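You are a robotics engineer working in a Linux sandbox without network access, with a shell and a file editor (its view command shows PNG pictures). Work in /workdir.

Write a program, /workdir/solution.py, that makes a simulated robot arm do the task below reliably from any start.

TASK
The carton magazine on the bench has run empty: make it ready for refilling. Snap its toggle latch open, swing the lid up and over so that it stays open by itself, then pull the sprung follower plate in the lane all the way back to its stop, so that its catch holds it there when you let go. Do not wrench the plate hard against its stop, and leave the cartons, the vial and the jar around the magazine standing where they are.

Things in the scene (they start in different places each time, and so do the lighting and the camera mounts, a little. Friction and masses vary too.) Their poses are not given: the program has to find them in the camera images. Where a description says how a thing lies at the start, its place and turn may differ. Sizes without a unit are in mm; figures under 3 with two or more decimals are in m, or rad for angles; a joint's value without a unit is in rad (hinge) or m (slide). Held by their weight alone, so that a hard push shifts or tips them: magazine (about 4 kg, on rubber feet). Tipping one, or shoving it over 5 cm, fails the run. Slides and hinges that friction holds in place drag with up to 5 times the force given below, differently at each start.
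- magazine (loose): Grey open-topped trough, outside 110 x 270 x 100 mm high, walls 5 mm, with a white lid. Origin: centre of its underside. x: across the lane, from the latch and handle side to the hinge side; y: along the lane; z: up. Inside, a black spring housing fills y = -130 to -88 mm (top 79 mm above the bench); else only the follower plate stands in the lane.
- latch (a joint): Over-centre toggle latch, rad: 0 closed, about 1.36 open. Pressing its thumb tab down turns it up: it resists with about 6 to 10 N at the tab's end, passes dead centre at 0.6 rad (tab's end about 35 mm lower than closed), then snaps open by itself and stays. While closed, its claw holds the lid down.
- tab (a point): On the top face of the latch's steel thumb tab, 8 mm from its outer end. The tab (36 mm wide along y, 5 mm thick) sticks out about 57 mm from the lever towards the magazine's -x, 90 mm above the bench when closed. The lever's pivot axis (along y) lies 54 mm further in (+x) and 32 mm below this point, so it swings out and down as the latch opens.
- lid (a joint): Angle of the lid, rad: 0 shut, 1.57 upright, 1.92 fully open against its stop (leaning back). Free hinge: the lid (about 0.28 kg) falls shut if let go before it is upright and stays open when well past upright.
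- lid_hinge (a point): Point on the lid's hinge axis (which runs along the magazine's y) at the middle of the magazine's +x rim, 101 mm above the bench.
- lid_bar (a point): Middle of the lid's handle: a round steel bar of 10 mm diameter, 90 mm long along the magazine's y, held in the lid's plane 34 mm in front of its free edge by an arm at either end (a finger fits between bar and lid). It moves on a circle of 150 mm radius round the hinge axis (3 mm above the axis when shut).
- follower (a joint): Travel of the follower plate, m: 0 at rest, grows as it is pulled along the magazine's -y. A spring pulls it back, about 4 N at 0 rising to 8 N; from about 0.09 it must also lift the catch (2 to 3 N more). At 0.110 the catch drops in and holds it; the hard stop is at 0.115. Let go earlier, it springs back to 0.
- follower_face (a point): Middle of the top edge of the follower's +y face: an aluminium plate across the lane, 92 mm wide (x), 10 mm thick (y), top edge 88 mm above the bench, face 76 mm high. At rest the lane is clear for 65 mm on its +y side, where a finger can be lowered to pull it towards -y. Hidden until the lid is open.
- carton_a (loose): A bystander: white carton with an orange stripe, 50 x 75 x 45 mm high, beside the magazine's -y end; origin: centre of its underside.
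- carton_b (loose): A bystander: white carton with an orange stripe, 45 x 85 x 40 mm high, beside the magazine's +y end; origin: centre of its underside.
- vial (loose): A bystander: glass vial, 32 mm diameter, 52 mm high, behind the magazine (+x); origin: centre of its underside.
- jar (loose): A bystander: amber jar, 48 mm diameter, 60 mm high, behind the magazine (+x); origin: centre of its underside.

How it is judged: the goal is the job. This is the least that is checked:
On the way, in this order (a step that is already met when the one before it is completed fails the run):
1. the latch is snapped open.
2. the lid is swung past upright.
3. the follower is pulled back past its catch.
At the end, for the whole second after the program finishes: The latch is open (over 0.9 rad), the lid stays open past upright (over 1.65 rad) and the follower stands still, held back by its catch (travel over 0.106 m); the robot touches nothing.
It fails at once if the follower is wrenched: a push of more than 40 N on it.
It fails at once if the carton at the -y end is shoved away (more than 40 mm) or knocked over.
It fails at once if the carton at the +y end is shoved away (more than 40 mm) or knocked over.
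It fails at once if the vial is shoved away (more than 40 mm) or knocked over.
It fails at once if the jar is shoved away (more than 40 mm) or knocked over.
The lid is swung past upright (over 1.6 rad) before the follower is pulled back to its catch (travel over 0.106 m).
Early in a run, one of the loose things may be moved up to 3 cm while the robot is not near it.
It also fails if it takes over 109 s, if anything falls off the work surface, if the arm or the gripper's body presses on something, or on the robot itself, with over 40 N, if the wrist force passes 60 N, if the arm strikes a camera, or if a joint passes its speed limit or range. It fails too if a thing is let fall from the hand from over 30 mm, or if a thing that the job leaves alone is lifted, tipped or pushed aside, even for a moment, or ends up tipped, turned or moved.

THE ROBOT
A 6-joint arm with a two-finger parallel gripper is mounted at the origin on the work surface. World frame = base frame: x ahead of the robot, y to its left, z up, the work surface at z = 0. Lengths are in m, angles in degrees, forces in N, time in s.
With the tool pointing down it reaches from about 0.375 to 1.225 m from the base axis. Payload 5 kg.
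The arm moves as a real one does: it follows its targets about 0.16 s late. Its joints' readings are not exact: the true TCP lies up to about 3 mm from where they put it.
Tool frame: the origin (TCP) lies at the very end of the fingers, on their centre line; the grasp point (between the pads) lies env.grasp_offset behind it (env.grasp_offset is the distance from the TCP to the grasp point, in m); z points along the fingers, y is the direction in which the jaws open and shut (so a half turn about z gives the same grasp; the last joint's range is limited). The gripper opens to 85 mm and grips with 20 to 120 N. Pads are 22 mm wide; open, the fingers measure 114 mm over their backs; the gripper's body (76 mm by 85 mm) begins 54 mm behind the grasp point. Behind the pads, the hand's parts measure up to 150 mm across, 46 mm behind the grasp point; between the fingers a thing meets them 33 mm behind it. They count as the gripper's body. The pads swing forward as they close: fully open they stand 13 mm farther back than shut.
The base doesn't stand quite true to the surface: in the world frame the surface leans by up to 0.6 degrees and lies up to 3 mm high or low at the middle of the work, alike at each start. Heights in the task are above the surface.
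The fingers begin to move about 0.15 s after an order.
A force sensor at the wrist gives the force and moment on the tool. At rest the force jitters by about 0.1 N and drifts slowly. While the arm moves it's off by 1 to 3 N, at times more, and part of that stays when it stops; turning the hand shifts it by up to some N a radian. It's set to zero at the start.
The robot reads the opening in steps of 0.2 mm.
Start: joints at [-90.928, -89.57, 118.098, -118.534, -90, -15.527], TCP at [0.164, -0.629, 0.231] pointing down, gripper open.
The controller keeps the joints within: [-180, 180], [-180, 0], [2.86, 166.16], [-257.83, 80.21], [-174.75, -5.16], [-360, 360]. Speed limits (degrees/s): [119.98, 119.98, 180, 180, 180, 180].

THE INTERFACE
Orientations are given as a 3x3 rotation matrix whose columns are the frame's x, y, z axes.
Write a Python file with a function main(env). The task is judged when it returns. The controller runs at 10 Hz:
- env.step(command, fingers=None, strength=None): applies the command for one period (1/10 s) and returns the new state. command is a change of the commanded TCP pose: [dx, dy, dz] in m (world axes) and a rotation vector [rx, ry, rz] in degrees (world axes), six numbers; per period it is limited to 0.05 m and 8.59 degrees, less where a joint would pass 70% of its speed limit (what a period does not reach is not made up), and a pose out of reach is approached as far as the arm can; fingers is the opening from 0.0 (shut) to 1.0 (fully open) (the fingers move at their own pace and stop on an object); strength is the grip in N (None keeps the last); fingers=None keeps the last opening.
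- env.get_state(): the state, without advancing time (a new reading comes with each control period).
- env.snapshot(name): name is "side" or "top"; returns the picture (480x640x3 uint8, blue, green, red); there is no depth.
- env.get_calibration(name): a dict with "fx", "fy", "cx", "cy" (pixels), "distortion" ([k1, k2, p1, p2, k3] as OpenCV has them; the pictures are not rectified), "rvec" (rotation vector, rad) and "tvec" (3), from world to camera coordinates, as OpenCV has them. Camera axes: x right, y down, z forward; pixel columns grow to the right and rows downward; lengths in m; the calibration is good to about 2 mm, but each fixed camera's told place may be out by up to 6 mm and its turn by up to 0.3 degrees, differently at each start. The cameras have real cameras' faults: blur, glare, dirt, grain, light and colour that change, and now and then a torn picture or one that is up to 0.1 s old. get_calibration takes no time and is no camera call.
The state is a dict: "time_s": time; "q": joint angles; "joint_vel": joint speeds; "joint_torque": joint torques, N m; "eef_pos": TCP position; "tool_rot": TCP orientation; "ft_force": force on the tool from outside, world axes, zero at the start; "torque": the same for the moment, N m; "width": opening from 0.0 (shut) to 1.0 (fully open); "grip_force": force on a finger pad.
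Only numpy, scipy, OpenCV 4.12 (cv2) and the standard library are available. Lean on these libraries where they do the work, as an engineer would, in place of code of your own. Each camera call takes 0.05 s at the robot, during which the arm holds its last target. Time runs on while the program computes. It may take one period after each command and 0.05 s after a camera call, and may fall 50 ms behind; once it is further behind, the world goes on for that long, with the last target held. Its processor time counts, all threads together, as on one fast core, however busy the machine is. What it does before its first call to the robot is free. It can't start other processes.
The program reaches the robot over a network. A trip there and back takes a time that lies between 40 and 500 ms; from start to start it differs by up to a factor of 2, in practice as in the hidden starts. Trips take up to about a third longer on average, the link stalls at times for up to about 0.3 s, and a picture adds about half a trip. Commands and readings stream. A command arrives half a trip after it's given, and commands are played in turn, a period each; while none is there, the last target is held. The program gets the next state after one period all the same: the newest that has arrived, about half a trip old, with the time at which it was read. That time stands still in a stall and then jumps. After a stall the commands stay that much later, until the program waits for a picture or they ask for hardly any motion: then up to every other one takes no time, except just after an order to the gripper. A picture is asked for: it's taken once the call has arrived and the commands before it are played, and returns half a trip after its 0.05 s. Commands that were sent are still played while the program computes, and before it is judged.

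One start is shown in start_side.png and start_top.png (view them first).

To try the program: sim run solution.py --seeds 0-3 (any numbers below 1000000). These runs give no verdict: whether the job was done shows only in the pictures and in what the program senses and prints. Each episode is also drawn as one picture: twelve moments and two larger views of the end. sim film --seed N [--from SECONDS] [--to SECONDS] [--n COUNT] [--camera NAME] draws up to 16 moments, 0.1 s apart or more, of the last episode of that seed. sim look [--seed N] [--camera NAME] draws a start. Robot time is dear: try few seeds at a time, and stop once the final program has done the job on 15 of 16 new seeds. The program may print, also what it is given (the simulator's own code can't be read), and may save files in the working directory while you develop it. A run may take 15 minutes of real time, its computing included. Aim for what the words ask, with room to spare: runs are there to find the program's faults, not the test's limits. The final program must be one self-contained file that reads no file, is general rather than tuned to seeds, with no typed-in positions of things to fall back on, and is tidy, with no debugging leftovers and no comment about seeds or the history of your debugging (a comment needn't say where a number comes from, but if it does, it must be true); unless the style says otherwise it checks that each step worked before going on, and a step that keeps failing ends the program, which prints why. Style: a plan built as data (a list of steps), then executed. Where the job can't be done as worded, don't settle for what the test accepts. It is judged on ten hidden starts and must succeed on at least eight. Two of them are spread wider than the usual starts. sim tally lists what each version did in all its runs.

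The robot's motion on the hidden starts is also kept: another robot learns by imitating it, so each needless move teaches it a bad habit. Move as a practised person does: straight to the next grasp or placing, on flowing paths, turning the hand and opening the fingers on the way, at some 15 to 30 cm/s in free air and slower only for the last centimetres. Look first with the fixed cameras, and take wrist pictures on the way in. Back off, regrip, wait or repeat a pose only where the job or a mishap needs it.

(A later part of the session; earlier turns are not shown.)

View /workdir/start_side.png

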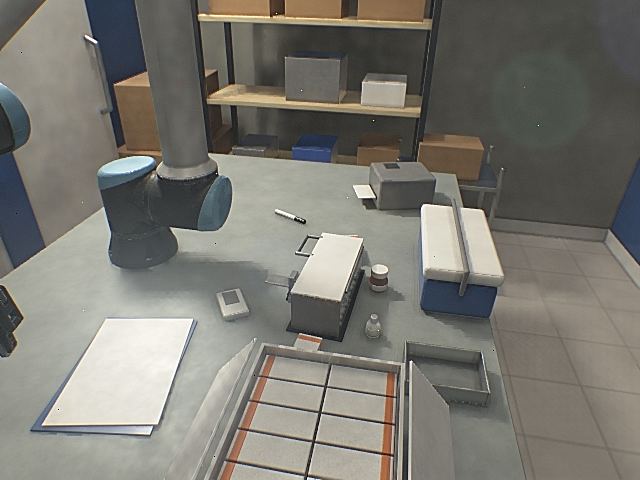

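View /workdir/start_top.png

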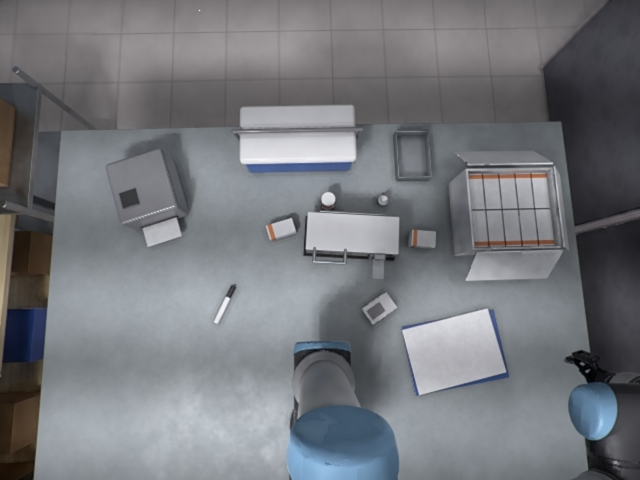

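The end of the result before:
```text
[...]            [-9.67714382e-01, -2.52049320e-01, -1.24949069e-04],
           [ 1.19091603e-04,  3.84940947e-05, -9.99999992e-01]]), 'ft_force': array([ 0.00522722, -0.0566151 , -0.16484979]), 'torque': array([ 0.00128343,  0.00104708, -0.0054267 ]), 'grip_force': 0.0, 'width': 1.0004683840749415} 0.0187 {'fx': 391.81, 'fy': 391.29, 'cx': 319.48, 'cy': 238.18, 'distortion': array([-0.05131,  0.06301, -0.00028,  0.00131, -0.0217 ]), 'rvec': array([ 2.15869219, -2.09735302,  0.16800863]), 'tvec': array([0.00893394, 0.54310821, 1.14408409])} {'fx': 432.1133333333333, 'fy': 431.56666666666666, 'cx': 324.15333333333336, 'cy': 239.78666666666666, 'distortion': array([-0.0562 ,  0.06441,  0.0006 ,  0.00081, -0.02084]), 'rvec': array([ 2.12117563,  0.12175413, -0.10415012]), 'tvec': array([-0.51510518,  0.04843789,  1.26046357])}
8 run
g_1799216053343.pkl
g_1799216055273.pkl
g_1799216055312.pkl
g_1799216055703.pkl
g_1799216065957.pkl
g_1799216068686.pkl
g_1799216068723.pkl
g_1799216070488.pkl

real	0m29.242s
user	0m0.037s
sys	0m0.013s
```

```bash
cd /workdir; cat > v.py <<'E'
import cv2,pickle,glob,numpy as np
fs=sorted(glob.glob('data/g_*.pkl'))
def proj(c,P):
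    K=np.array([[c['fx'],0,c['cx']],[0,c['fy'],c['cy']],[0,0,1]])
    return cv2.projectPoints(np.asarray(P,float).reshape(-1,3),c['rvec'],c['tvec'],K,c['distortion'])[0].reshape(-1,2)
T=[];S=[]
for f in fs:
    d=pickle.load(open(f,'rb'))
    xs=np.arange(.75,.35,-.001);ys=np.arange(.25,-.3,-.001)
    X,Y=np.meshgrid(xs,ys,indexing='ij')
    P=np.stack([X,Y,0*X+.105],-1)
    for n,L in(('top',T),('side',S)):
        c=d['cal_'+n]
        uv=proj(c,P).reshape(*X.shape,2).astype('f4')
        L.append(cv2.remap(d[n][0],uv[...,0],uv[...,1],cv2.INTER_CUBIC))
        R=cv2.Rodrigues(c['rvec'])[0];print(n,(-R.T@c['tvec']).round(3),end=' ')
    print()
g=lambda L:cv2.vconcat([cv2.hconcat(L[i:i+3]) for i in (0,3,6)])
cv2.imwrite('z.png',g(T+[T[0]*0]));cv2.imwrite('z2.png',g(S+[T[0]*0]))
E
python3 v.py
```

View /workdir/z.png

View /workdir/z2.png

```text
top [0.346 0.018 1.235] side [ 0.682 -0.952  0.683] 
top [0.358 0.035 1.24 ] side [ 0.678 -0.948  0.705] 
top [0.371 0.018 1.241] side [ 0.662 -0.942  0.669] 
top [0.364 0.007 1.214] side [ 0.682 -0.966  0.668] 
top [0.347 0.005 1.238] side [ 0.697 -0.979  0.697] 
top [0.383 0.004 1.229] side [ 0.682 -0.965  0.682] 
top [0.356 0.03  1.226] side [ 0.665 -0.955  0.688] 
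top [0.343 0.008 1.219] side [ 0.664 -0.97   0.689]
```

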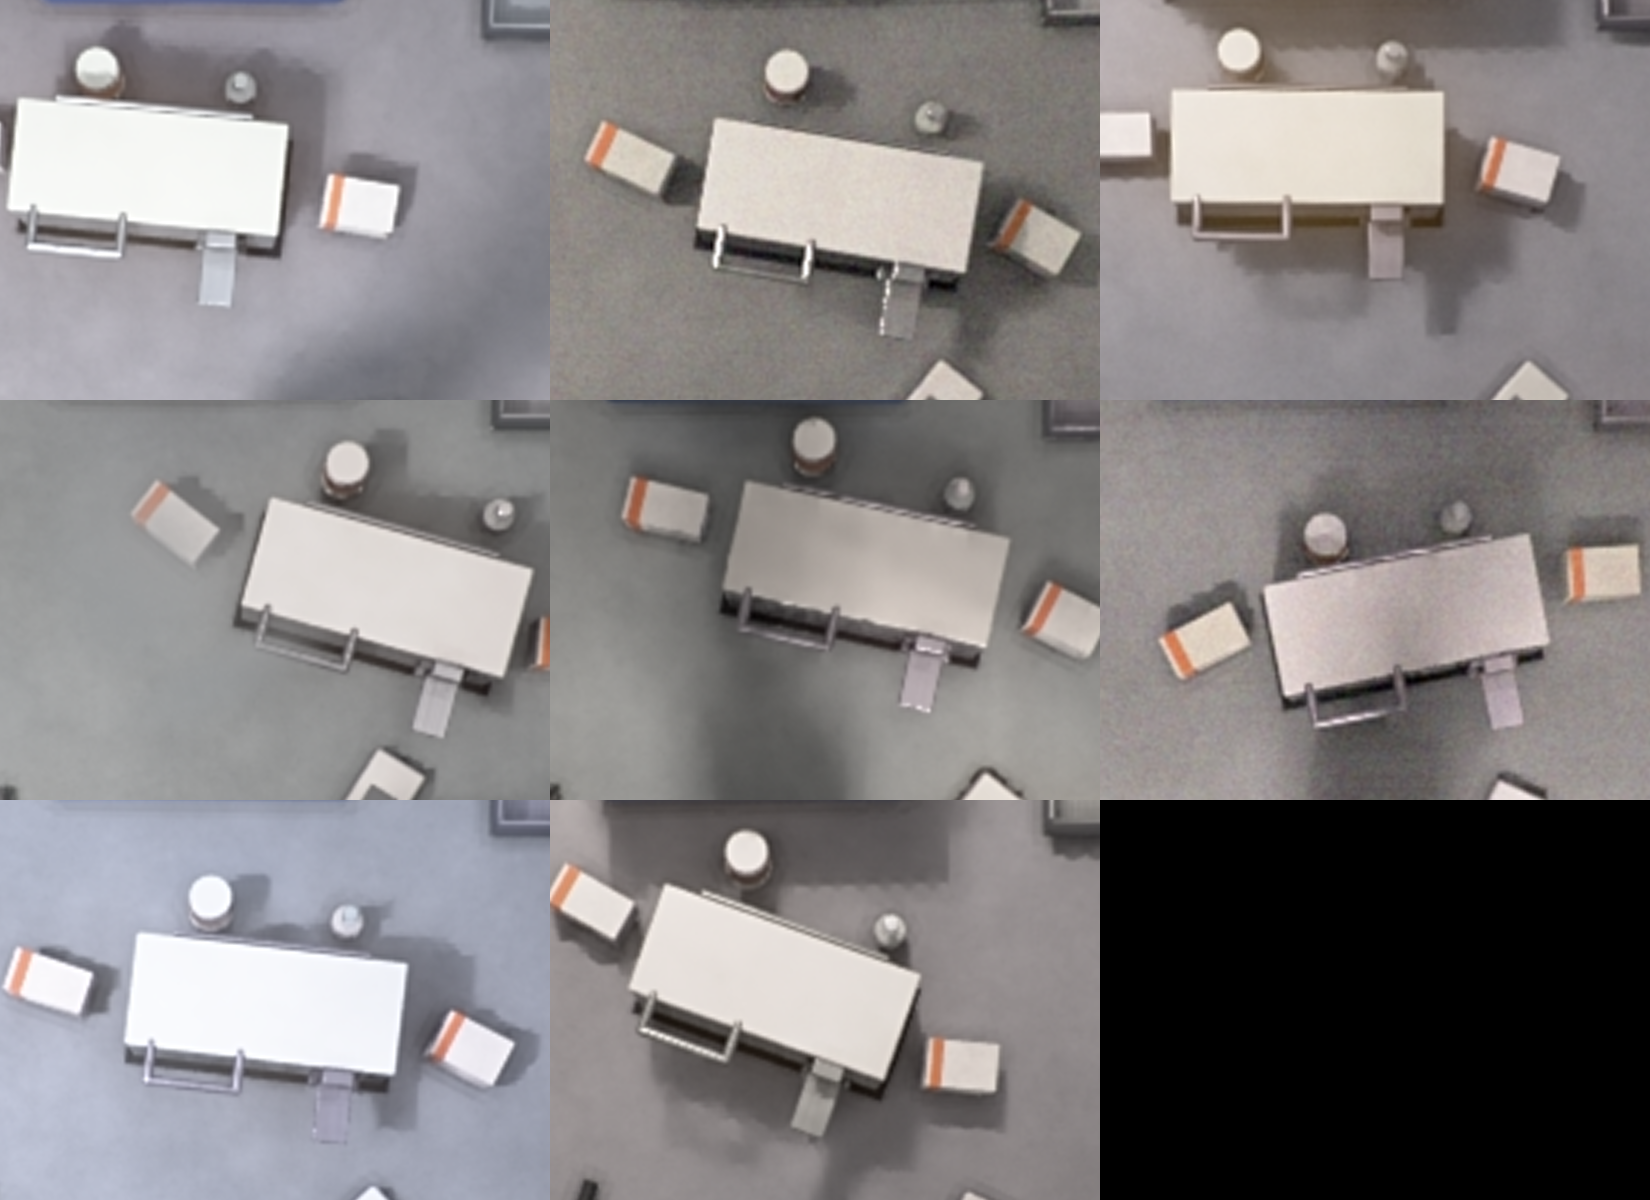

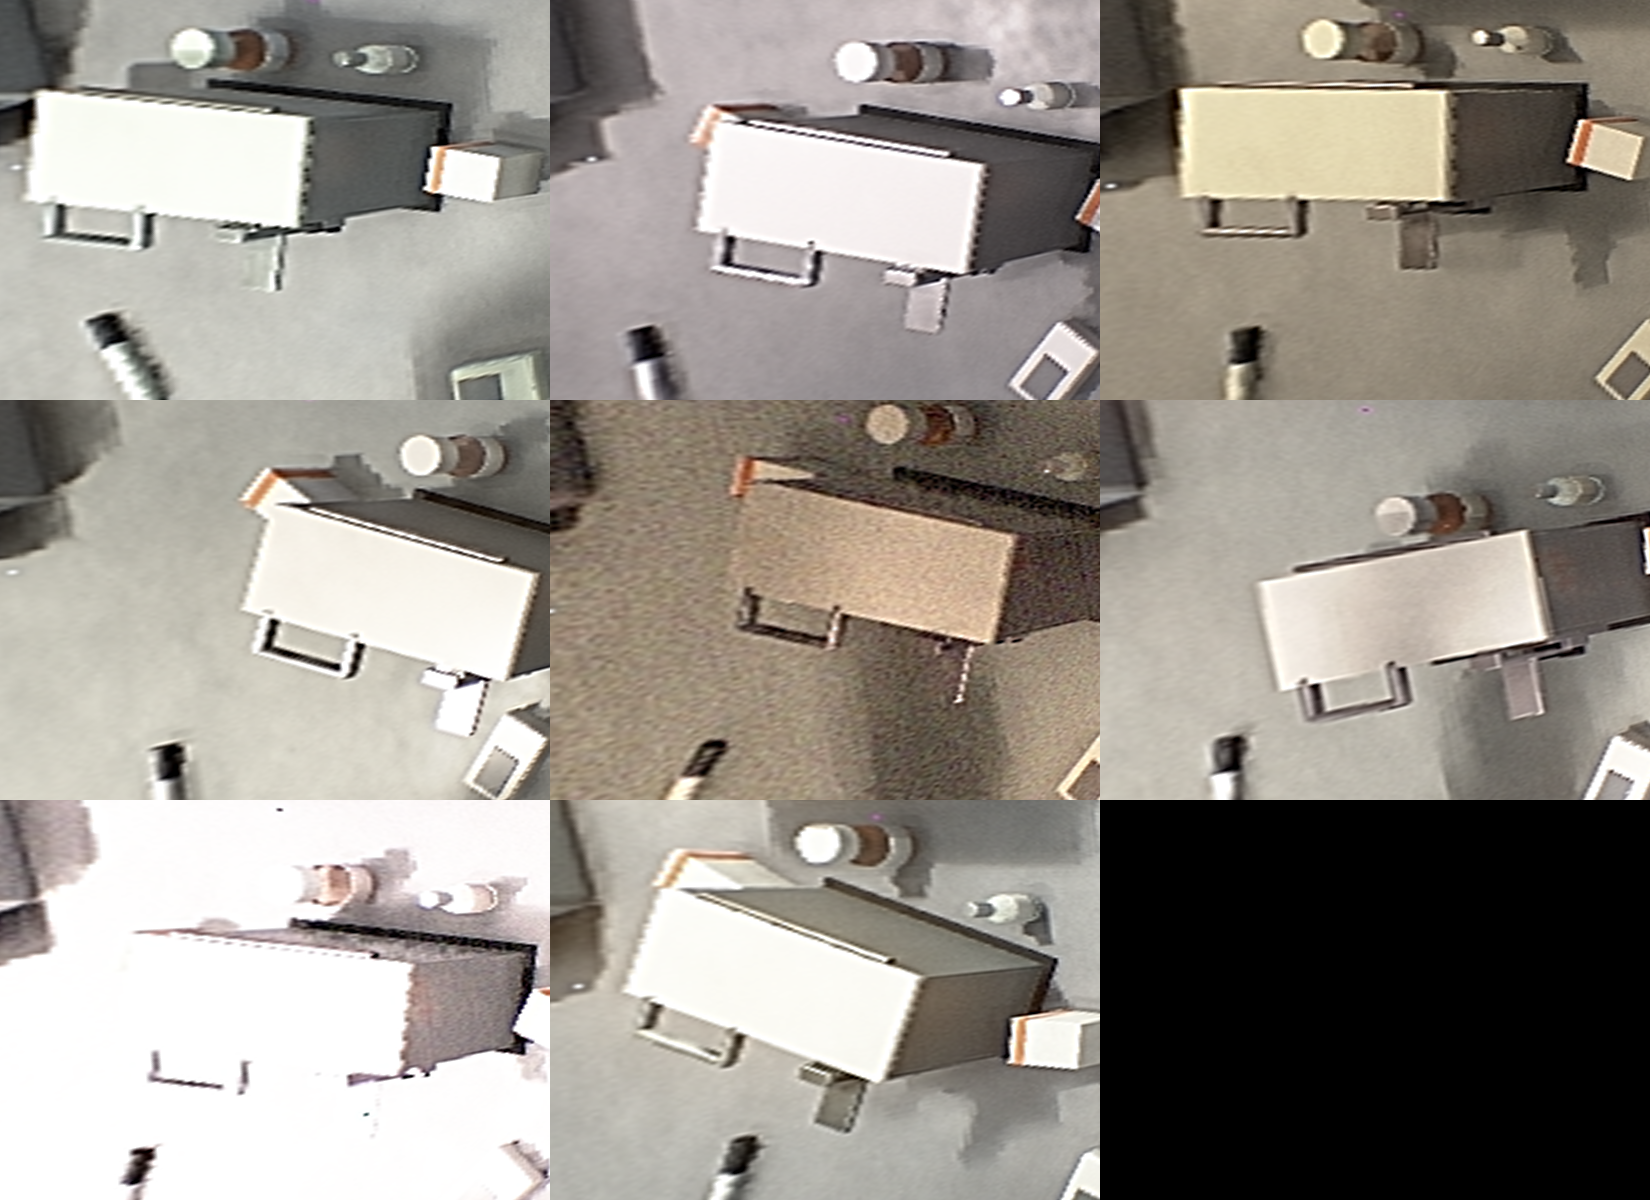

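```bash
cd /workdir; for s in $(seq 10 33); do sim look --seed $s --camera top >/dev/null; done; ls pics | head -50; python3 -c "
import cv2,glob,pickle,numpy as np
fs=sorted(glob.glob('pics/look_[123][0-9]*'))
L=[cv2.imread(f)[130:330,200:480] for f in fs][:24]
cv2.imwrite('z.png',cv2.vconcat([cv2.hconcat(L[i:i+6]) for i in range(0,24,6)]))
for f in sorted(glob.glob('data/g_*')):
    d=pickle.load(open(f,'rb'));print([[int(i.mean()) for i in d[n]] for n in ('top','side')])
"
```

View /workdir/z.png

```text
look_1.png
look_10.png
look_11.png
look_12.png
look_13.png
look_14.png
look_15.png
look_16.png
look_17.png
look_18.png
look_19.png
look_2.png
look_20.png
look_21.png
look_22.png
look_23.png
look_24.png
look_25.png
look_3.png
look_4.png
look_5.png
look_6.png
look_7.png
look_8.png
look_9.png
Traceback (most recent call last):
  File "<string>", line 5, in <module>
    cv2.imwrite('z.png',cv2.vconcat([cv2.hconcat(L[i:i+6]) for i in range(0,24,6)]))
                        ~~~~~~~~~~~^^^^^^^^^^^^^^^^^^^^^^^^^^^^^^^^^^^^^^^^^^^^^^^^
cv2.error: OpenCV(4.12.0) /io/opencv/modules/core/src/matrix_operations.cpp:109: error: (-215:Assertion failed) src[i].dims <= 2 && src[i].cols == src[0].cols && src[i].type() == src[0].type() in function 'vconcat'
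```

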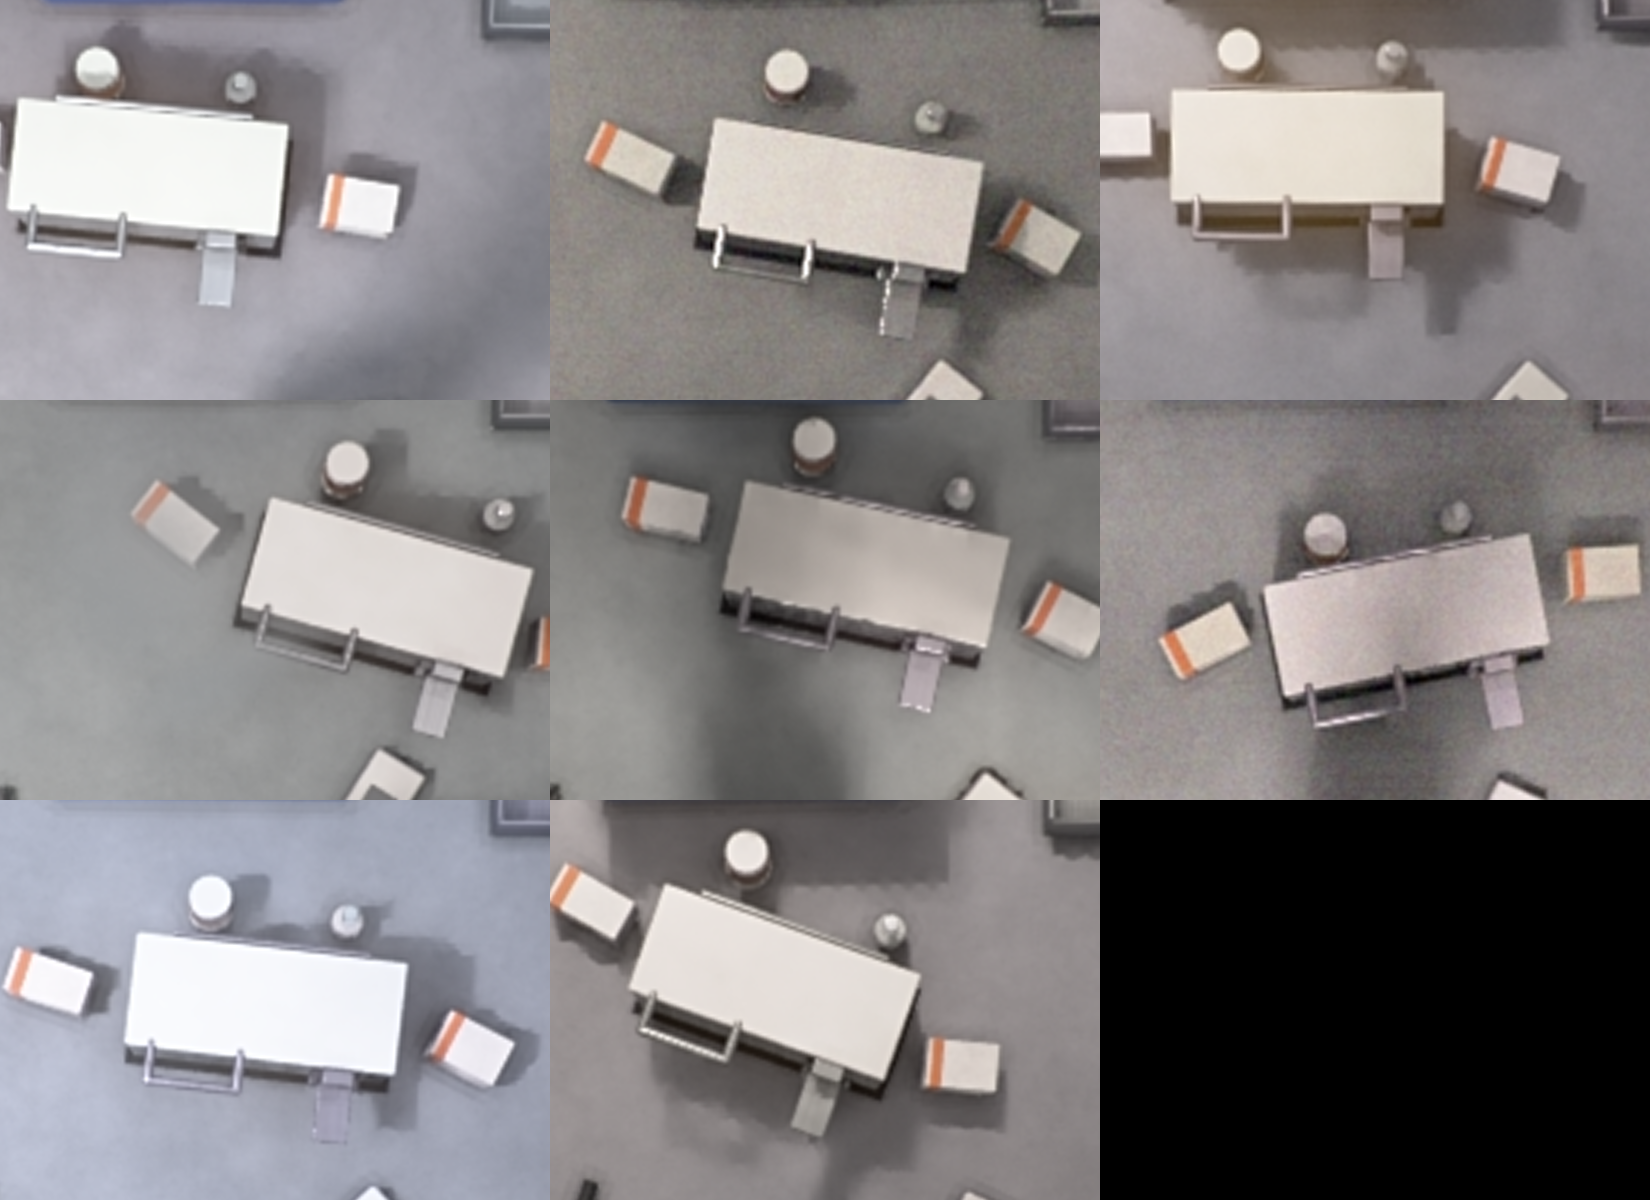

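```bash
cd /workdir; python3 -c "
import cv2,glob,pickle,numpy as np
L=[cv2.imread('pics/look_%d.png'%i)[130:330,200:480] for i in range(2,26)]
cv2.imwrite('z.png',cv2.vconcat([cv2.hconcat(L[i:i+6]) for i in range(0,24,6)]))
for f in sorted(glob.glob('data/g_*')):
    d=pickle.load(open(f,'rb'));print([[int(i.mean()) for i in d[n]] for n in ('top','side')])
"
```

View /workdir/z.png

```text
[[144, 144, 144], [144, 143, 145]]
[[115, 112, 113], [122, 122, 122]]
[[121, 121, 121], [110, 110, 110]]
[[131, 131, 131], [125, 125, 125]]
[[115, 117, 117], [100, 99, 101]]
[[115, 116, 115], [130, 124, 126]]
[[150, 152, 150], [199, 171, 171]]
[[123, 120, 122], [149, 167, 149]]
```

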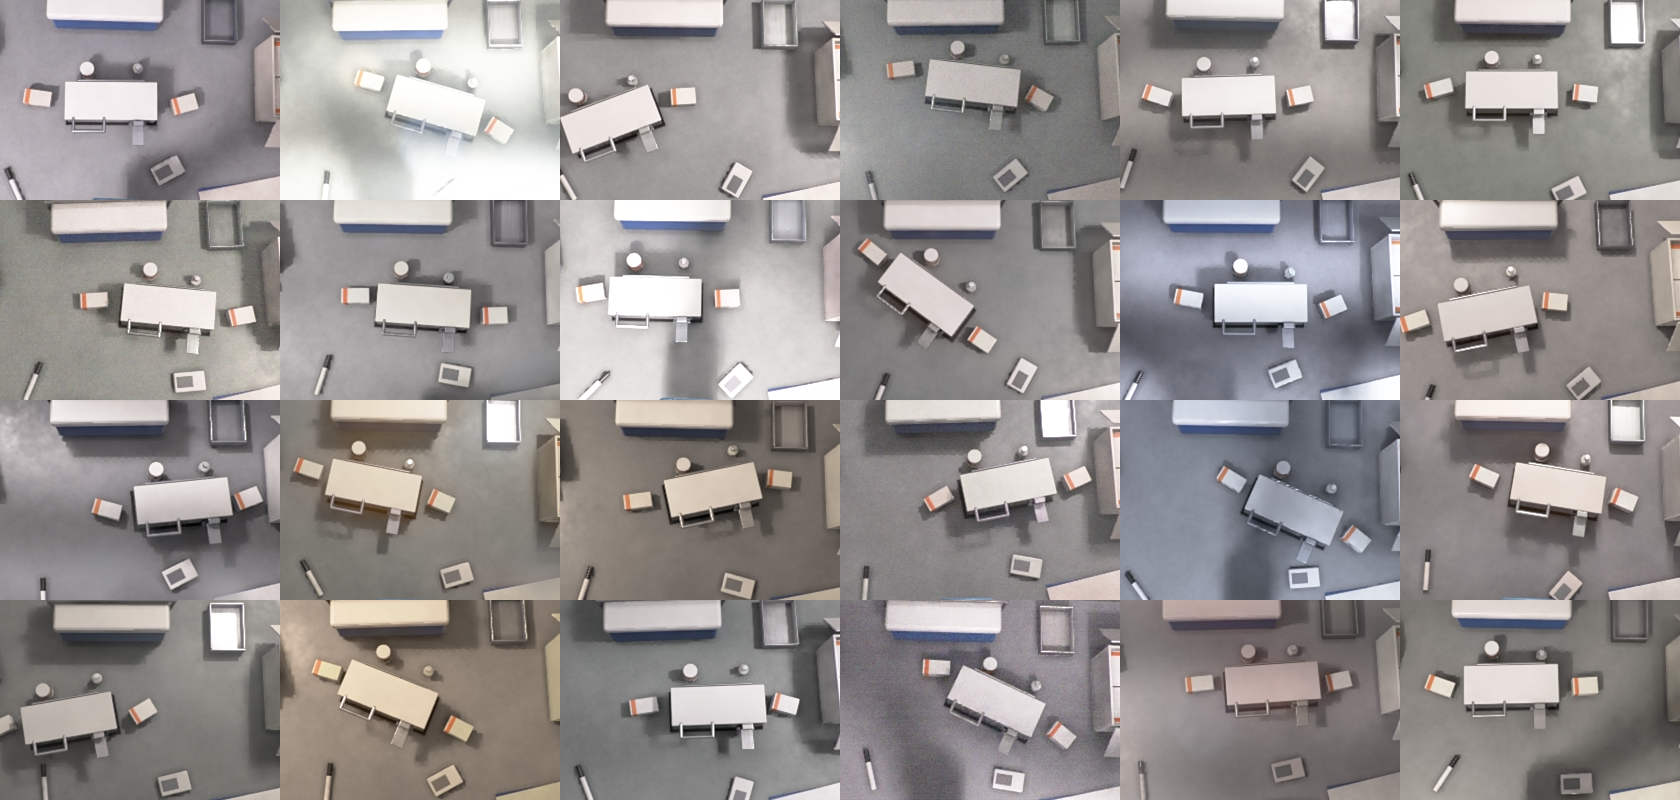

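```bash
cd /workdir; cat > vis.py <<'E'
import cv2, numpy as np
from scipy.optimize import least_squares
from scipy.spatial.transform import Rotation
LID_HALF=np.array([0.056,0.136]); LID_TOP=0.106
def to_world(pose,p):
    return Rotation.from_rotvec([0,0,pose[2]]).apply(p)+[pose[0],pose[1],0]
class Camera:
    def __init__(s,c):
        s.c=c; s.R=cv2.Rodrigues(np.asarray(c['rvec'],float))[0]; s.t=np.asarray(c['tvec'],float)
    def project(s,P):
        c=s.c;k1,k2,p1,p2,k3=c['distortion']
        q=P@s.R.T+s.t;x=q[...,0]/q[...,2];y=q[...,1]/q[...,2];r=x*x+y*y;g=1+r*(k1+r*(k2+r*k3))
        return np.stack([c['fx']*(x*g+2*p1*x*y+p2*(r+2*x*x))+c['cx'],c['fy']*(y*g+p1*(r+2*y*y)+2*p2*x*y)+c['cy']],-1)
    def sample(s,im,P):
        uv=s.project(P).astype('f4');return cv2.remap(im,uv,None,cv2.INTER_CUBIC,borderMode=cv2.BORDER_REPLICATE)
def grey(im): return cv2.GaussianBlur(cv2.cvtColor(im,cv2.COLOR_BGR2GRAY).astype('f4'),(0,0),0.6)
def search(cam,g):
    cell=.003;n=280;c0=np.array([.58,0])
    a=(np.arange(n)-(n-1)/2)*cell
    X,Y=np.meshgrid(a+c0[0],a+c0[1])
    plan=cam.sample(g,np.dstack([X,Y,0*X+LID_TOP]))
    hx,hy=np.round(LID_HALF/cell).astype(int);best=[]
    for yaw in np.arange(-60,61,2.5):
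        M=cv2.getRotationMatrix2D(((n-1)/2,)*2,yaw,1)
        v=cv2.warpAffine(plan,M,(n,n),borderMode=cv2.BORDER_REPLICATE)
        gx=cv2.Sobel(v,-1,1,0)/8;gy=cv2.Sobel(v,-1,0,1)/8;m=cv2.magnitude(gx,gy)+3
        ex=cv2.blur(gx/m,(1,2*hy-3));ey=cv2.blur(gy/m,(2*hx-3,1))
        s=[np.roll(ex,hx,1),-np.roll(ex,-hx,1),np.roll(ey,hy,0),-np.roll(ey,-hy,0)]
        sc=sum(s)/4+np.minimum.reduce(s)/2
        _,top,_,at=cv2.minMaxLoc(sc)
        p=cv2.invertAffineTransform(M)@[*at,1]
        best.append((top,*(c0+(p-(n-1)/2)*cell),np.radians(yaw)))
    return sorted(best)[::-1]
def outline():
    P=[];N=[];
    for ax in(0,1):
        for sg in(-1,1):
            for t in np.arange(-LID_HALF[1-ax]+.008,LID_HALF[1-ax]-.007,.006):
                p=[0,0,LID_TOP];n=[0,0,0];p[ax]=sg*LID_HALF[ax];p[1-ax]=t;n[ax]=sg;P.append(p);N.append(n)
    return np.array(P),np.array(N,float)
def fit(cam,g,pose,free=False):
    P,N=outline();pose=np.array(pose)
    for reach in(.014,.007,.004):
        o=np.arange(-reach,reach+1e-6,.0005)
        W=to_world(pose,(P[:,None]+o[:,None]*N[:,None]).reshape(-1,3)).reshape(len(P),-1,3)
        pr=cam.sample(g,W);d=-cv2.Sobel(pr,-1,1,0,ksize=1)
        d=cv2.GaussianBlur(d,(5,3),0)
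        k=d.argmax(1);off=o[k];ok=(k>0)&(k<len(o)-1)&(d.max(1)>1)
        A=np.c_[N[:,:2],P[:,0]*N[:,1]-P[:,1]*N[:,0],abs(N[:,:2])]
        r=least_squares(lambda x:(A@x-off)[ok],np.zeros(5),loss='cauchy',f_scale=.001).x
        pose=np.r_[to_world(pose,[r[0],r[1],0])[:2],pose[2]+r[2]]
    return pose,r[3:],np.mean(ok&(abs(A@r-off)<.0015))
E
cat > v.py <<'E'
from vis import *
import pickle,glob,time
np.set_printoptions(precision=4,suppress=True)
T=[];S=[];Z=[]
for f in sorted(glob.glob('data/g_*.pkl')):
    d=pickle.load(open(f,'rb'));ct,cs=Camera(d['cal_top']),Camera(d['cal_side'])
    for i in (0,2):
        t=time.time();b=search(ct,grey(d['top'][i]));t=time.time()-t
        a=fit(ct,grey(d['top'][i]),b[0][1:]);s=fit(cs,grey(d['side'][i]),a[0])
        print('%.2f %.2fs'%(b[0][0],t),a[0],a[1]*1e3,'%.2f'%a[2],'| side',(s[0]-a[0])*1e3,s[1]*1e3,'%.2f'%s[2])
    X,Y=np.meshgrid(np.arange(.1,-.15,-.0005),np.arange(.16,-.16,-.0005),indexing='ij')
    for z,L in((.105,T),(.09,Z)):
      L.append(ct.sample(d['top'][0],to_world(a[0],np.dstack([X,Y,0*X+z]).reshape(-1,3)).reshape(*X.shape,3)))
    S.append(cs.sample(d['side'][2],to_world(s[0],np.dstack([X,Y,0*X+.105]).reshape(-1,3)).reshape(*X.shape,3)))
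o=cv2.hconcat([np.mean(L,0).astype('u1') for L in (T,Z,S)])
cv2.imwrite('z.png',o)
for L,z in((T,.105),(Z,.09)):
  m=np.mean(L,0).mean(2)
  if z>.1:print([(round(100-i*.5),int(v)) for i,v in enumerate(m[:,160:220].mean(1)) if i%2==0 and (i<110 or 295<i<410)])
  else: print([(round(100-i*.5),int(v)) for i,v in enumerate(m[:,460:500].mean(1)) if i%2==0 and (400<i<480)])
E
python3 v.py
```

View /workdir/z.png

```text
1.34 0.39s [ 0.5862  0.1023 -0.0971] [ 2.5571 -0.1233] 0.91 | side [  4.9907 -20.75    -5.5246] [-0.864   0.1041] 0.97
1.34 0.16s [ 0.5862  0.1022 -0.0974] [ 2.5753 -0.0895] 0.91 | side [  5.0021 -20.6244  -4.9012] [-0.866  -0.0305] 0.98
1.36 0.19s [ 0.5548 -0.0396 -0.1651] [-0.0486  0.1207] 1.00 | side [ 1.8579 -2.462  -0.0305] [2.7869 0.2615] 0.88
1.36 0.14s [ 0.5548 -0.0397 -0.1655] [-0.0791  0.2336] 1.00 | side [ 1.8566 -2.4757  0.3873] [2.7816 0.4037] 0.88
1.36 0.15s [ 0.6032  0.0432 -0.0076] [-0.1999  0.1562] 1.00 | side [ 3.2153 -7.6697 -4.1954] [-1.2605 -2.4413] 0.96
1.36 0.20s [ 0.6032  0.0432 -0.0068] [-0.2271  0.1118] 1.00 | side [ 3.2284 -7.6169 -5.2396] [-1.2513 -2.512 ] 0.97
1.38 0.15s [ 0.5626 -0.1367 -0.2686] [-0.2825  0.    ] 0.98 | side [-4.7036 -3.173   1.0398] [-0.5542 -0.0244] 0.89
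1.38 0.14s [ 0.5627 -0.1367 -0.2688] [-0.3057 -0.0253] 0.99 | side [-4.7101 -3.1115  1.3135] [-0.5347 -0.1558] 0.92
1.28 0.15s [ 0.5858 -0.0655 -0.2163] [-0.6638 -0.9307] 0.97 | side [ 2.544  -6.0035  6.8359] [-0.3768  0.8884] 0.97
1.30 0.15s [ 0.5858 -0.0656 -0.2158] [-0.6693 -0.9291] 0.98 | side [ 2.6692 -5.8515  6.6703] [-0.4364  0.8753] 0.93
1.25 0.18s [ 0.5351 -0.0561  0.1978] [-0.6548 -0.4457] 1.00 | side [ 4.9826  2.7299 -7.1225] [-0.686  -0.6453] 0.91
1.25 0.19s [ 0.535  -0.0561  0.1977] [-0.62   -0.3803] 1.00 | side [ 5.0449  2.7934 -7.0129] [-0.7035 -0.5763] 0.92
1.37 0.20s [ 0.5463 -0.0154 -0.1145] [0.1049 0.0482] 1.00 | side [ 1.6475 -0.4835  6.7362] [2.9442 3.2303] 0.55
1.37 0.20s [ 0.5463 -0.0155 -0.1144] [0.1148 0.0735] 1.00 | side [ 1.9253 -0.981   3.5456] [2.8696 2.7112] 0.82
1.35 0.18s [ 0.5679  0.026  -0.3405] [-0.5097 -0.0784] 0.98 | side [-1.9299  0.5844 -6.8104] [0.2727 0.9312] 0.93
1.35 0.18s [ 0.5679  0.0261 -0.3402] [-0.5037 -0.1126] 0.97 | side [-1.8783  0.6667 -7.1289] [0.3132 0.8546] 0.93
[(100, 204), (99, 202), (98, 200), (97, 197), (96, 192), (95, 186), (94, 179), (93, 171), (92, 165), (91, 159), (90, 154), (89, 150), (88, 147), (87, 144), (86, 141), (85, 139), (84, 138), (83, 136), (82, 135), (81, 132), (80, 129), (79, 125), (78, 121), (77, 117), (76, 112), (75, 108), (74, 104), (73, 100), (72, 97), (71, 94), (70, 92), (69, 90), (68, 89), (67, 89), (66, 92), (65, 97), (64, 108), (63, 123), (62, 138), (61, 146), (60, 146), (59, 143), (58, 146), (57, 159), (56, 179), (55, 197), (54, 208), (53, 214), (52, 216), (51, 217), (50, 217), (49, 216), (48, 215), (47, 215), (46, 215), (-48, 216), (-49, 217), (-50, 218), (-51, 219), (-52, 219), (-53, 215), (-54, 203), (-55, 182), (-56, 158), (-57, 134), (-58, 116), (-59, 104), (-60, 96), (-61, 91), (-62, 89), (-63, 88), (-64, 87), (-65, 85), (-66, 82), (-67, 78), (-68, 73), (-69, 68), (-70, 64), (-71, 60), (-72, 57), (-73, 57), (-74, 59), (-75, 63), (-76, 70), (-77, 77), (-78, 84), (-79, 90), (-80,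 94), (-81, 98), (-82, 101), (-83, 103), (-84, 108), (-85, 116), (-86, 128), (-87, 143), (-88, 157), (-89, 166), (-90, 168), (-91, 161), (-92, 149), (-93, 137), (-94, 129), (-95, 125), (-96, 123), (-97, 122), (-98, 121), (-99, 121), (-100, 121), (-101, 121), (-102, 122), (-103, 122), (-104, 122)]
[(-101, 168), (-102, 168), (-103, 168), (-104, 168), (-105, 168), (-106, 169), (-107, 169), (-108, 169), (-109, 169), (-110, 169), (-111, 169), (-112, 168), (-113, 168), (-114, 168), (-115, 168), (-116, 168), (-117, 168), (-118, 168), (-119, 168), (-120, 168), (-121, 169), (-122, 169), (-123, 170), (-124, 171), (-125, 172), (-126, 172), (-127, 169), (-128, 161), (-129, 151), (-130, 143), (-131, 139), (-132, 138), (-133, 138), (-134, 139), (-135, 139), (-136, 140), (-137, 140), (-138, 141), (-139, 141)]
```

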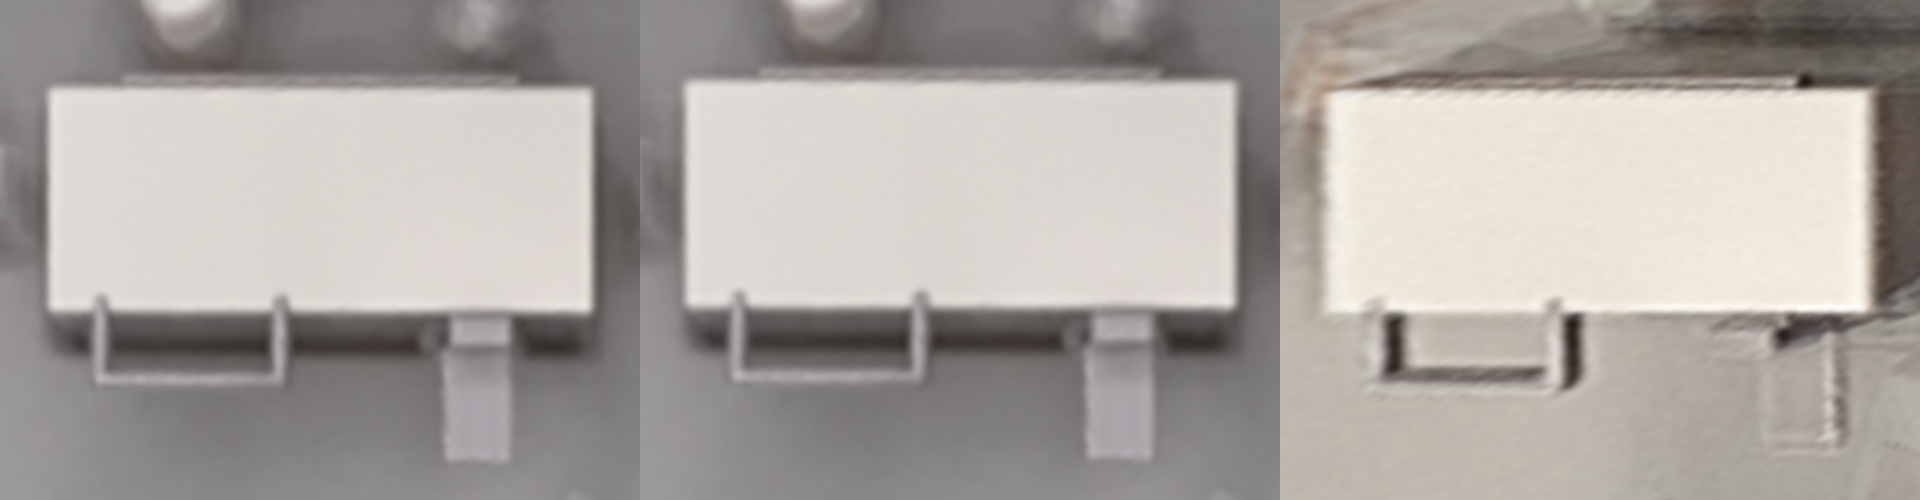

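```bash
cd /workdir; cp vis.py exp.py; cat >> exp.py <<'E'
import pickle,time
from scipy.interpolate import BPoly
np.set_printoptions(precision=4,suppress=True)
def main(env):
    log=[];ims={};s=env.get_state();cmd=np.array(s['eef_pos']);R=Rotation.from_matrix(s['tool_rot'])
    st={'cmd':cmd,'R':R,'tag':''}
    ct,cs=Camera(env.get_calibration('top')),Camera(env.get_calibration('side'))
    def snap(k):
        ims[k]=(env.snapshot('top'),env.snapshot('side'));return ims[k]
    def step(p,R=None,f=None):
        R=st['R'] if R is None else R
        s=env.step(np.r_[p-st['cmd'],(R*st['R'].inv()).as_rotvec(degrees=True)],f,20);st['cmd']=p;st['R']=R
        log.append((st['tag'],p,s));return s
    def go(pts,T,f=None,R=None,lin=False):
        c=np.array([st['cmd']]+[to_world(pose,p) for p in pts]);b=BPoly(c[:,None],[0,1]);n=int(T*10);R0=st['R']
        for i in range(1,n+1):
            u=i/n
            if not lin:u=u*u*(3-2*u)
            s=step(b(u),None if R is None else Rotation.from_rotvec(u*(R*R0.inv()).as_rotvec())*R0,f)
        return s
    def wait(n,f=None):
        for _ in range(n):s=step(st['cmd'],None,f)
        return s
    try:
        t,sd=snap('a');a=fit(ct,grey(t),search(ct,grey(t))[0][1:])[0];b=fit(cs,grey(sd),a)[0]
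        pose=a.copy();pose[0]=(a[0]+b[0])/2;print(a,b)
        Rg=Rotation.from_rotvec([0,0,pose[2]])*Rotation.from_matrix([[0,-1,0],[-1,0,0],[0,0,-1]])
        st['tag']='hover';go([[-.13,-.15,.24],[-.123,-.08,.13]],3,0.,Rg);snap('b')
        st['tag']='press';go([[-.123,-.08,.098]],.6)
        go([[-.131,-.08,.075],[-.133,-.08,.045]],2,lin=True);wait(5)
        st['tag']='up';go([[-.15,-.08,.07],[-.15,-.08,.17],[-.09,.065,.17],[-.09,.065,.125]],2,.29);snap('c')
        st['tag']='down';go([[-.09,.065,.089]],1);wait(6)
        st['tag']='grip'
        for f in np.arange(.28,.05,-.02):wait(1,f)
        wait(8);snap('d')
        st['tag']='stiff'
        for dx in(.001,0,-.001,0):go([[-.09+dx,.065,.089]],.1);wait(7)
        st['tag']='arc'
        for i in range(1,31):
            u=i/30;th=.02+1.8*u*u*(3-2*u);step(to_world(pose,[.06-.15*np.cos(th),.065,.101+.15*np.sin(th)-.015]))
        wait(5);st['tag']='release';wait(8,.45);snap('e')
        st['tag']='lane';go([[.097,.065,.30],[0,.09,.33],[-.03,.097,.27],[-.012,.097,.2]],1.5);go([[-.012,.097,.12]],1,0.);snap('f')
        go([[-.012,.097,.072]],1);wait(3)
        st['tag']='pull';go([[-.012,.06,.072]],1.5,lin=True);go([[-.012,-.02,.072]],1.5,lin=True)
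        for y in np.arange(-.02,-.05,-.0005):
            s=go([[-.012,y,.072]],.1)
            if np.linalg.norm(s['ft_force'][:2])>17:break
        wait(4);st['tag']='back';go([[-.012,y+.02,.072]],1.5,lin=True);wait(4);snap('g');go([[-.03,y+.02,.2]],1)
    finally:
        pickle.dump(dict(log=log,ims=ims,pose=pose,ct=ct.c,cs=cs.c),open('data/e_%d.pkl'%(time.time()*1000),'wb'))
E
sim run exp.py --seeds 1
cat > p.py <<'E'
import pickle,glob,sys,cv2
from vis import *
np.set_printoptions(precision=1,suppress=True,floatmode='fixed')
d=pickle.load(open(sorted(glob.glob('data/e_*'))[-1],'rb'));pose=d['pose'];R=Rotation.from_rotvec([0,0,-pose[2]]);o=np.r_[pose[:2],0]
for t,p,s in d['log']:
    if t not in('hover','lane'):print(t,'%.2f'%s['time_s'],R.apply(p-o)*1e3,R.apply(s['eef_pos']-o)*1e3,R.apply(s['ft_force']),'%.1f %.1f'%(s['width']*85,s['grip_force']))
L=[cv2.resize(cv2.vconcat([a[130:330,230:430],b[130:370,240:440]]),None,fx=1.4,fy=1.4,interpolation=2) for a,b in d['ims'].values()]
cv2.imwrite('z.png',cv2.hconcat(L))
E
python3 p.py
```

View /workdir/z.png

```text
seed 1: stopped at 7.35 s: the arm or the gripper's body pressed on something with over 40 N (gripper body on latch_c1) (7.35 s, 0.12 s of it while the program computed)
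  peaks (forces smoothed over 0.04 s; joint_speed as a share of its limit): {'wrist_N': 44.21, 'joint_speed': 0.43}
  printed:
    [ 0.5862  0.1023 -0.0971] [ 0.5912  0.0817 -0.1026]
seed 1 drawn, picture: /workdir/pics/film_9_1.png
1 run
press 4.62 [-123.0  -80.0  127.6] [-123.0  -80.0  130.0] [-0.1 -0.0 -0.1] 0.0 0.0
press 4.71 [-123.0  -80.0  121.7] [-123.0  -80.0  130.0] [-0.1 -0.2 -0.1] 0.0 0.0
press 4.81 [-123.0  -80.0  114.0] [-123.0  -80.0  130.0] [-0.2  0.0  0.1] 0.0 0.0
press 4.91 [-123.0  -80.0  106.3] [-122.9  -80.0  129.0] [-0.2 -0.0  0.3] 0.0 0.0
press 5.03 [-123.0  -80.0  100.4] [-122.9  -80.0  125.0] [-0.1 -0.2  0.5] 0.0 0.0
press 5.12 [-123.0  -80.0   98.0] [-122.9  -80.0  119.5] [0.0 0.0 0.3] 0.0 0.0
press 5.22 [-123.8  -80.0   95.7] [-122.9  -80.0  112.7] [-0.1  0.3  0.0] 0.0 0.0
press 5.31 [-124.5  -80.0   93.3] [-123.0  -80.0  106.5] [-0.3 -0.0 -0.3] 0.0 0.0
press 5.42 [-125.3  -80.0   90.9] [-123.1  -80.0  101.1] [-0.0 -0.2 -0.5] 0.0 0.0
press 5.49 [-126.0  -80.0   88.5] [-123.2  -80.0   99.1] [ 0.2 -0.0 -0.2] 0.0 0.0
press 5.62 [-126.6  -80.0   86.1] [-123.8  -80.0   95.9] [-0.2  0.2  0.0] 0.0 0.0
press 5.71 [-127.3  -80.0   83.6] [-124.5  -80.0   93.6] [-0.2 -0.1 -0.3] 0.0 0.0
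press 5.81 [-127.9  -80.0   81.0] [-125.2  -80.0   91.3] [-0.3 -0.2 -0.1] 0.0 0.0
press 5.92 [-128.4  -80.0   78.5] [-126.0  -80.0   88.4] [-0.4  0.1 -0.4] 0.0 0.0
press 6.03 [-129.0  -80.0   75.9] [-126.7  -80.0   86.2] [-9.5  0.5 10.6] -0.0 5.5
press 6.12 [-129.5  -80.0   73.3] [-127.6  -79.9   84.0] [-14.7   0.7  13.2] -0.0 7.0
press 6.22 [-130.0  -80.0   70.6] [-128.6  -79.9   81.3] [-19.7   0.3  14.4] -0.0 8.1
press 6.32 [-130.4  -80.0   67.9] [-129.6  -79.8   78.5] [-23.4  -0.6  13.7] -0.0 8.9
press 6.41 [-130.9  -80.0   65.1] [-130.5  -79.8   75.9] [-25.5  -0.8  13.5] -0.0 9.2
press 6.49 [-131.3  -80.0   62.4] [-131.1  -79.8   73.6] [-21.5  -2.3  10.1] -0.0 7.8
press 6.62 [-131.6  -80.0   59.6] [-131.5  -79.8   70.2] [-20.5  -1.6   8.6] -0.0 7.3
press 6.72 [-132.0  -80.0   56.7] [-132.1  -79.8   67.4] [-21.1  -2.7   7.4] -0.0 7.0
press 6.80 [-132.3  -80.0   53.8] [-132.4  -79.8   65.4] [-19.5  -1.7   5.1] -0.0 6.4
press 6.87 [-132.5  -80.0   50.9] [-132.4  -79.8   63.7] [-15.7  -0.7   4.5] -0.0 5.4
press 7.01 [-132.8  -80.0   48.0] [-132.9  -79.8   59.8] [-10.7  -0.8   2.3] -0.0 3.6
press 7.12 [-133.0  -80.0   45.0] [-133.0  -79.8   56.9] [-8.4  0.0  1.5] -0.0 2.6
press 7.21 [-133.0  -80.0   45.0] [-132.9  -79.9   54.5] [-4.5 -0.2  0.2] -0.0 1.4
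```

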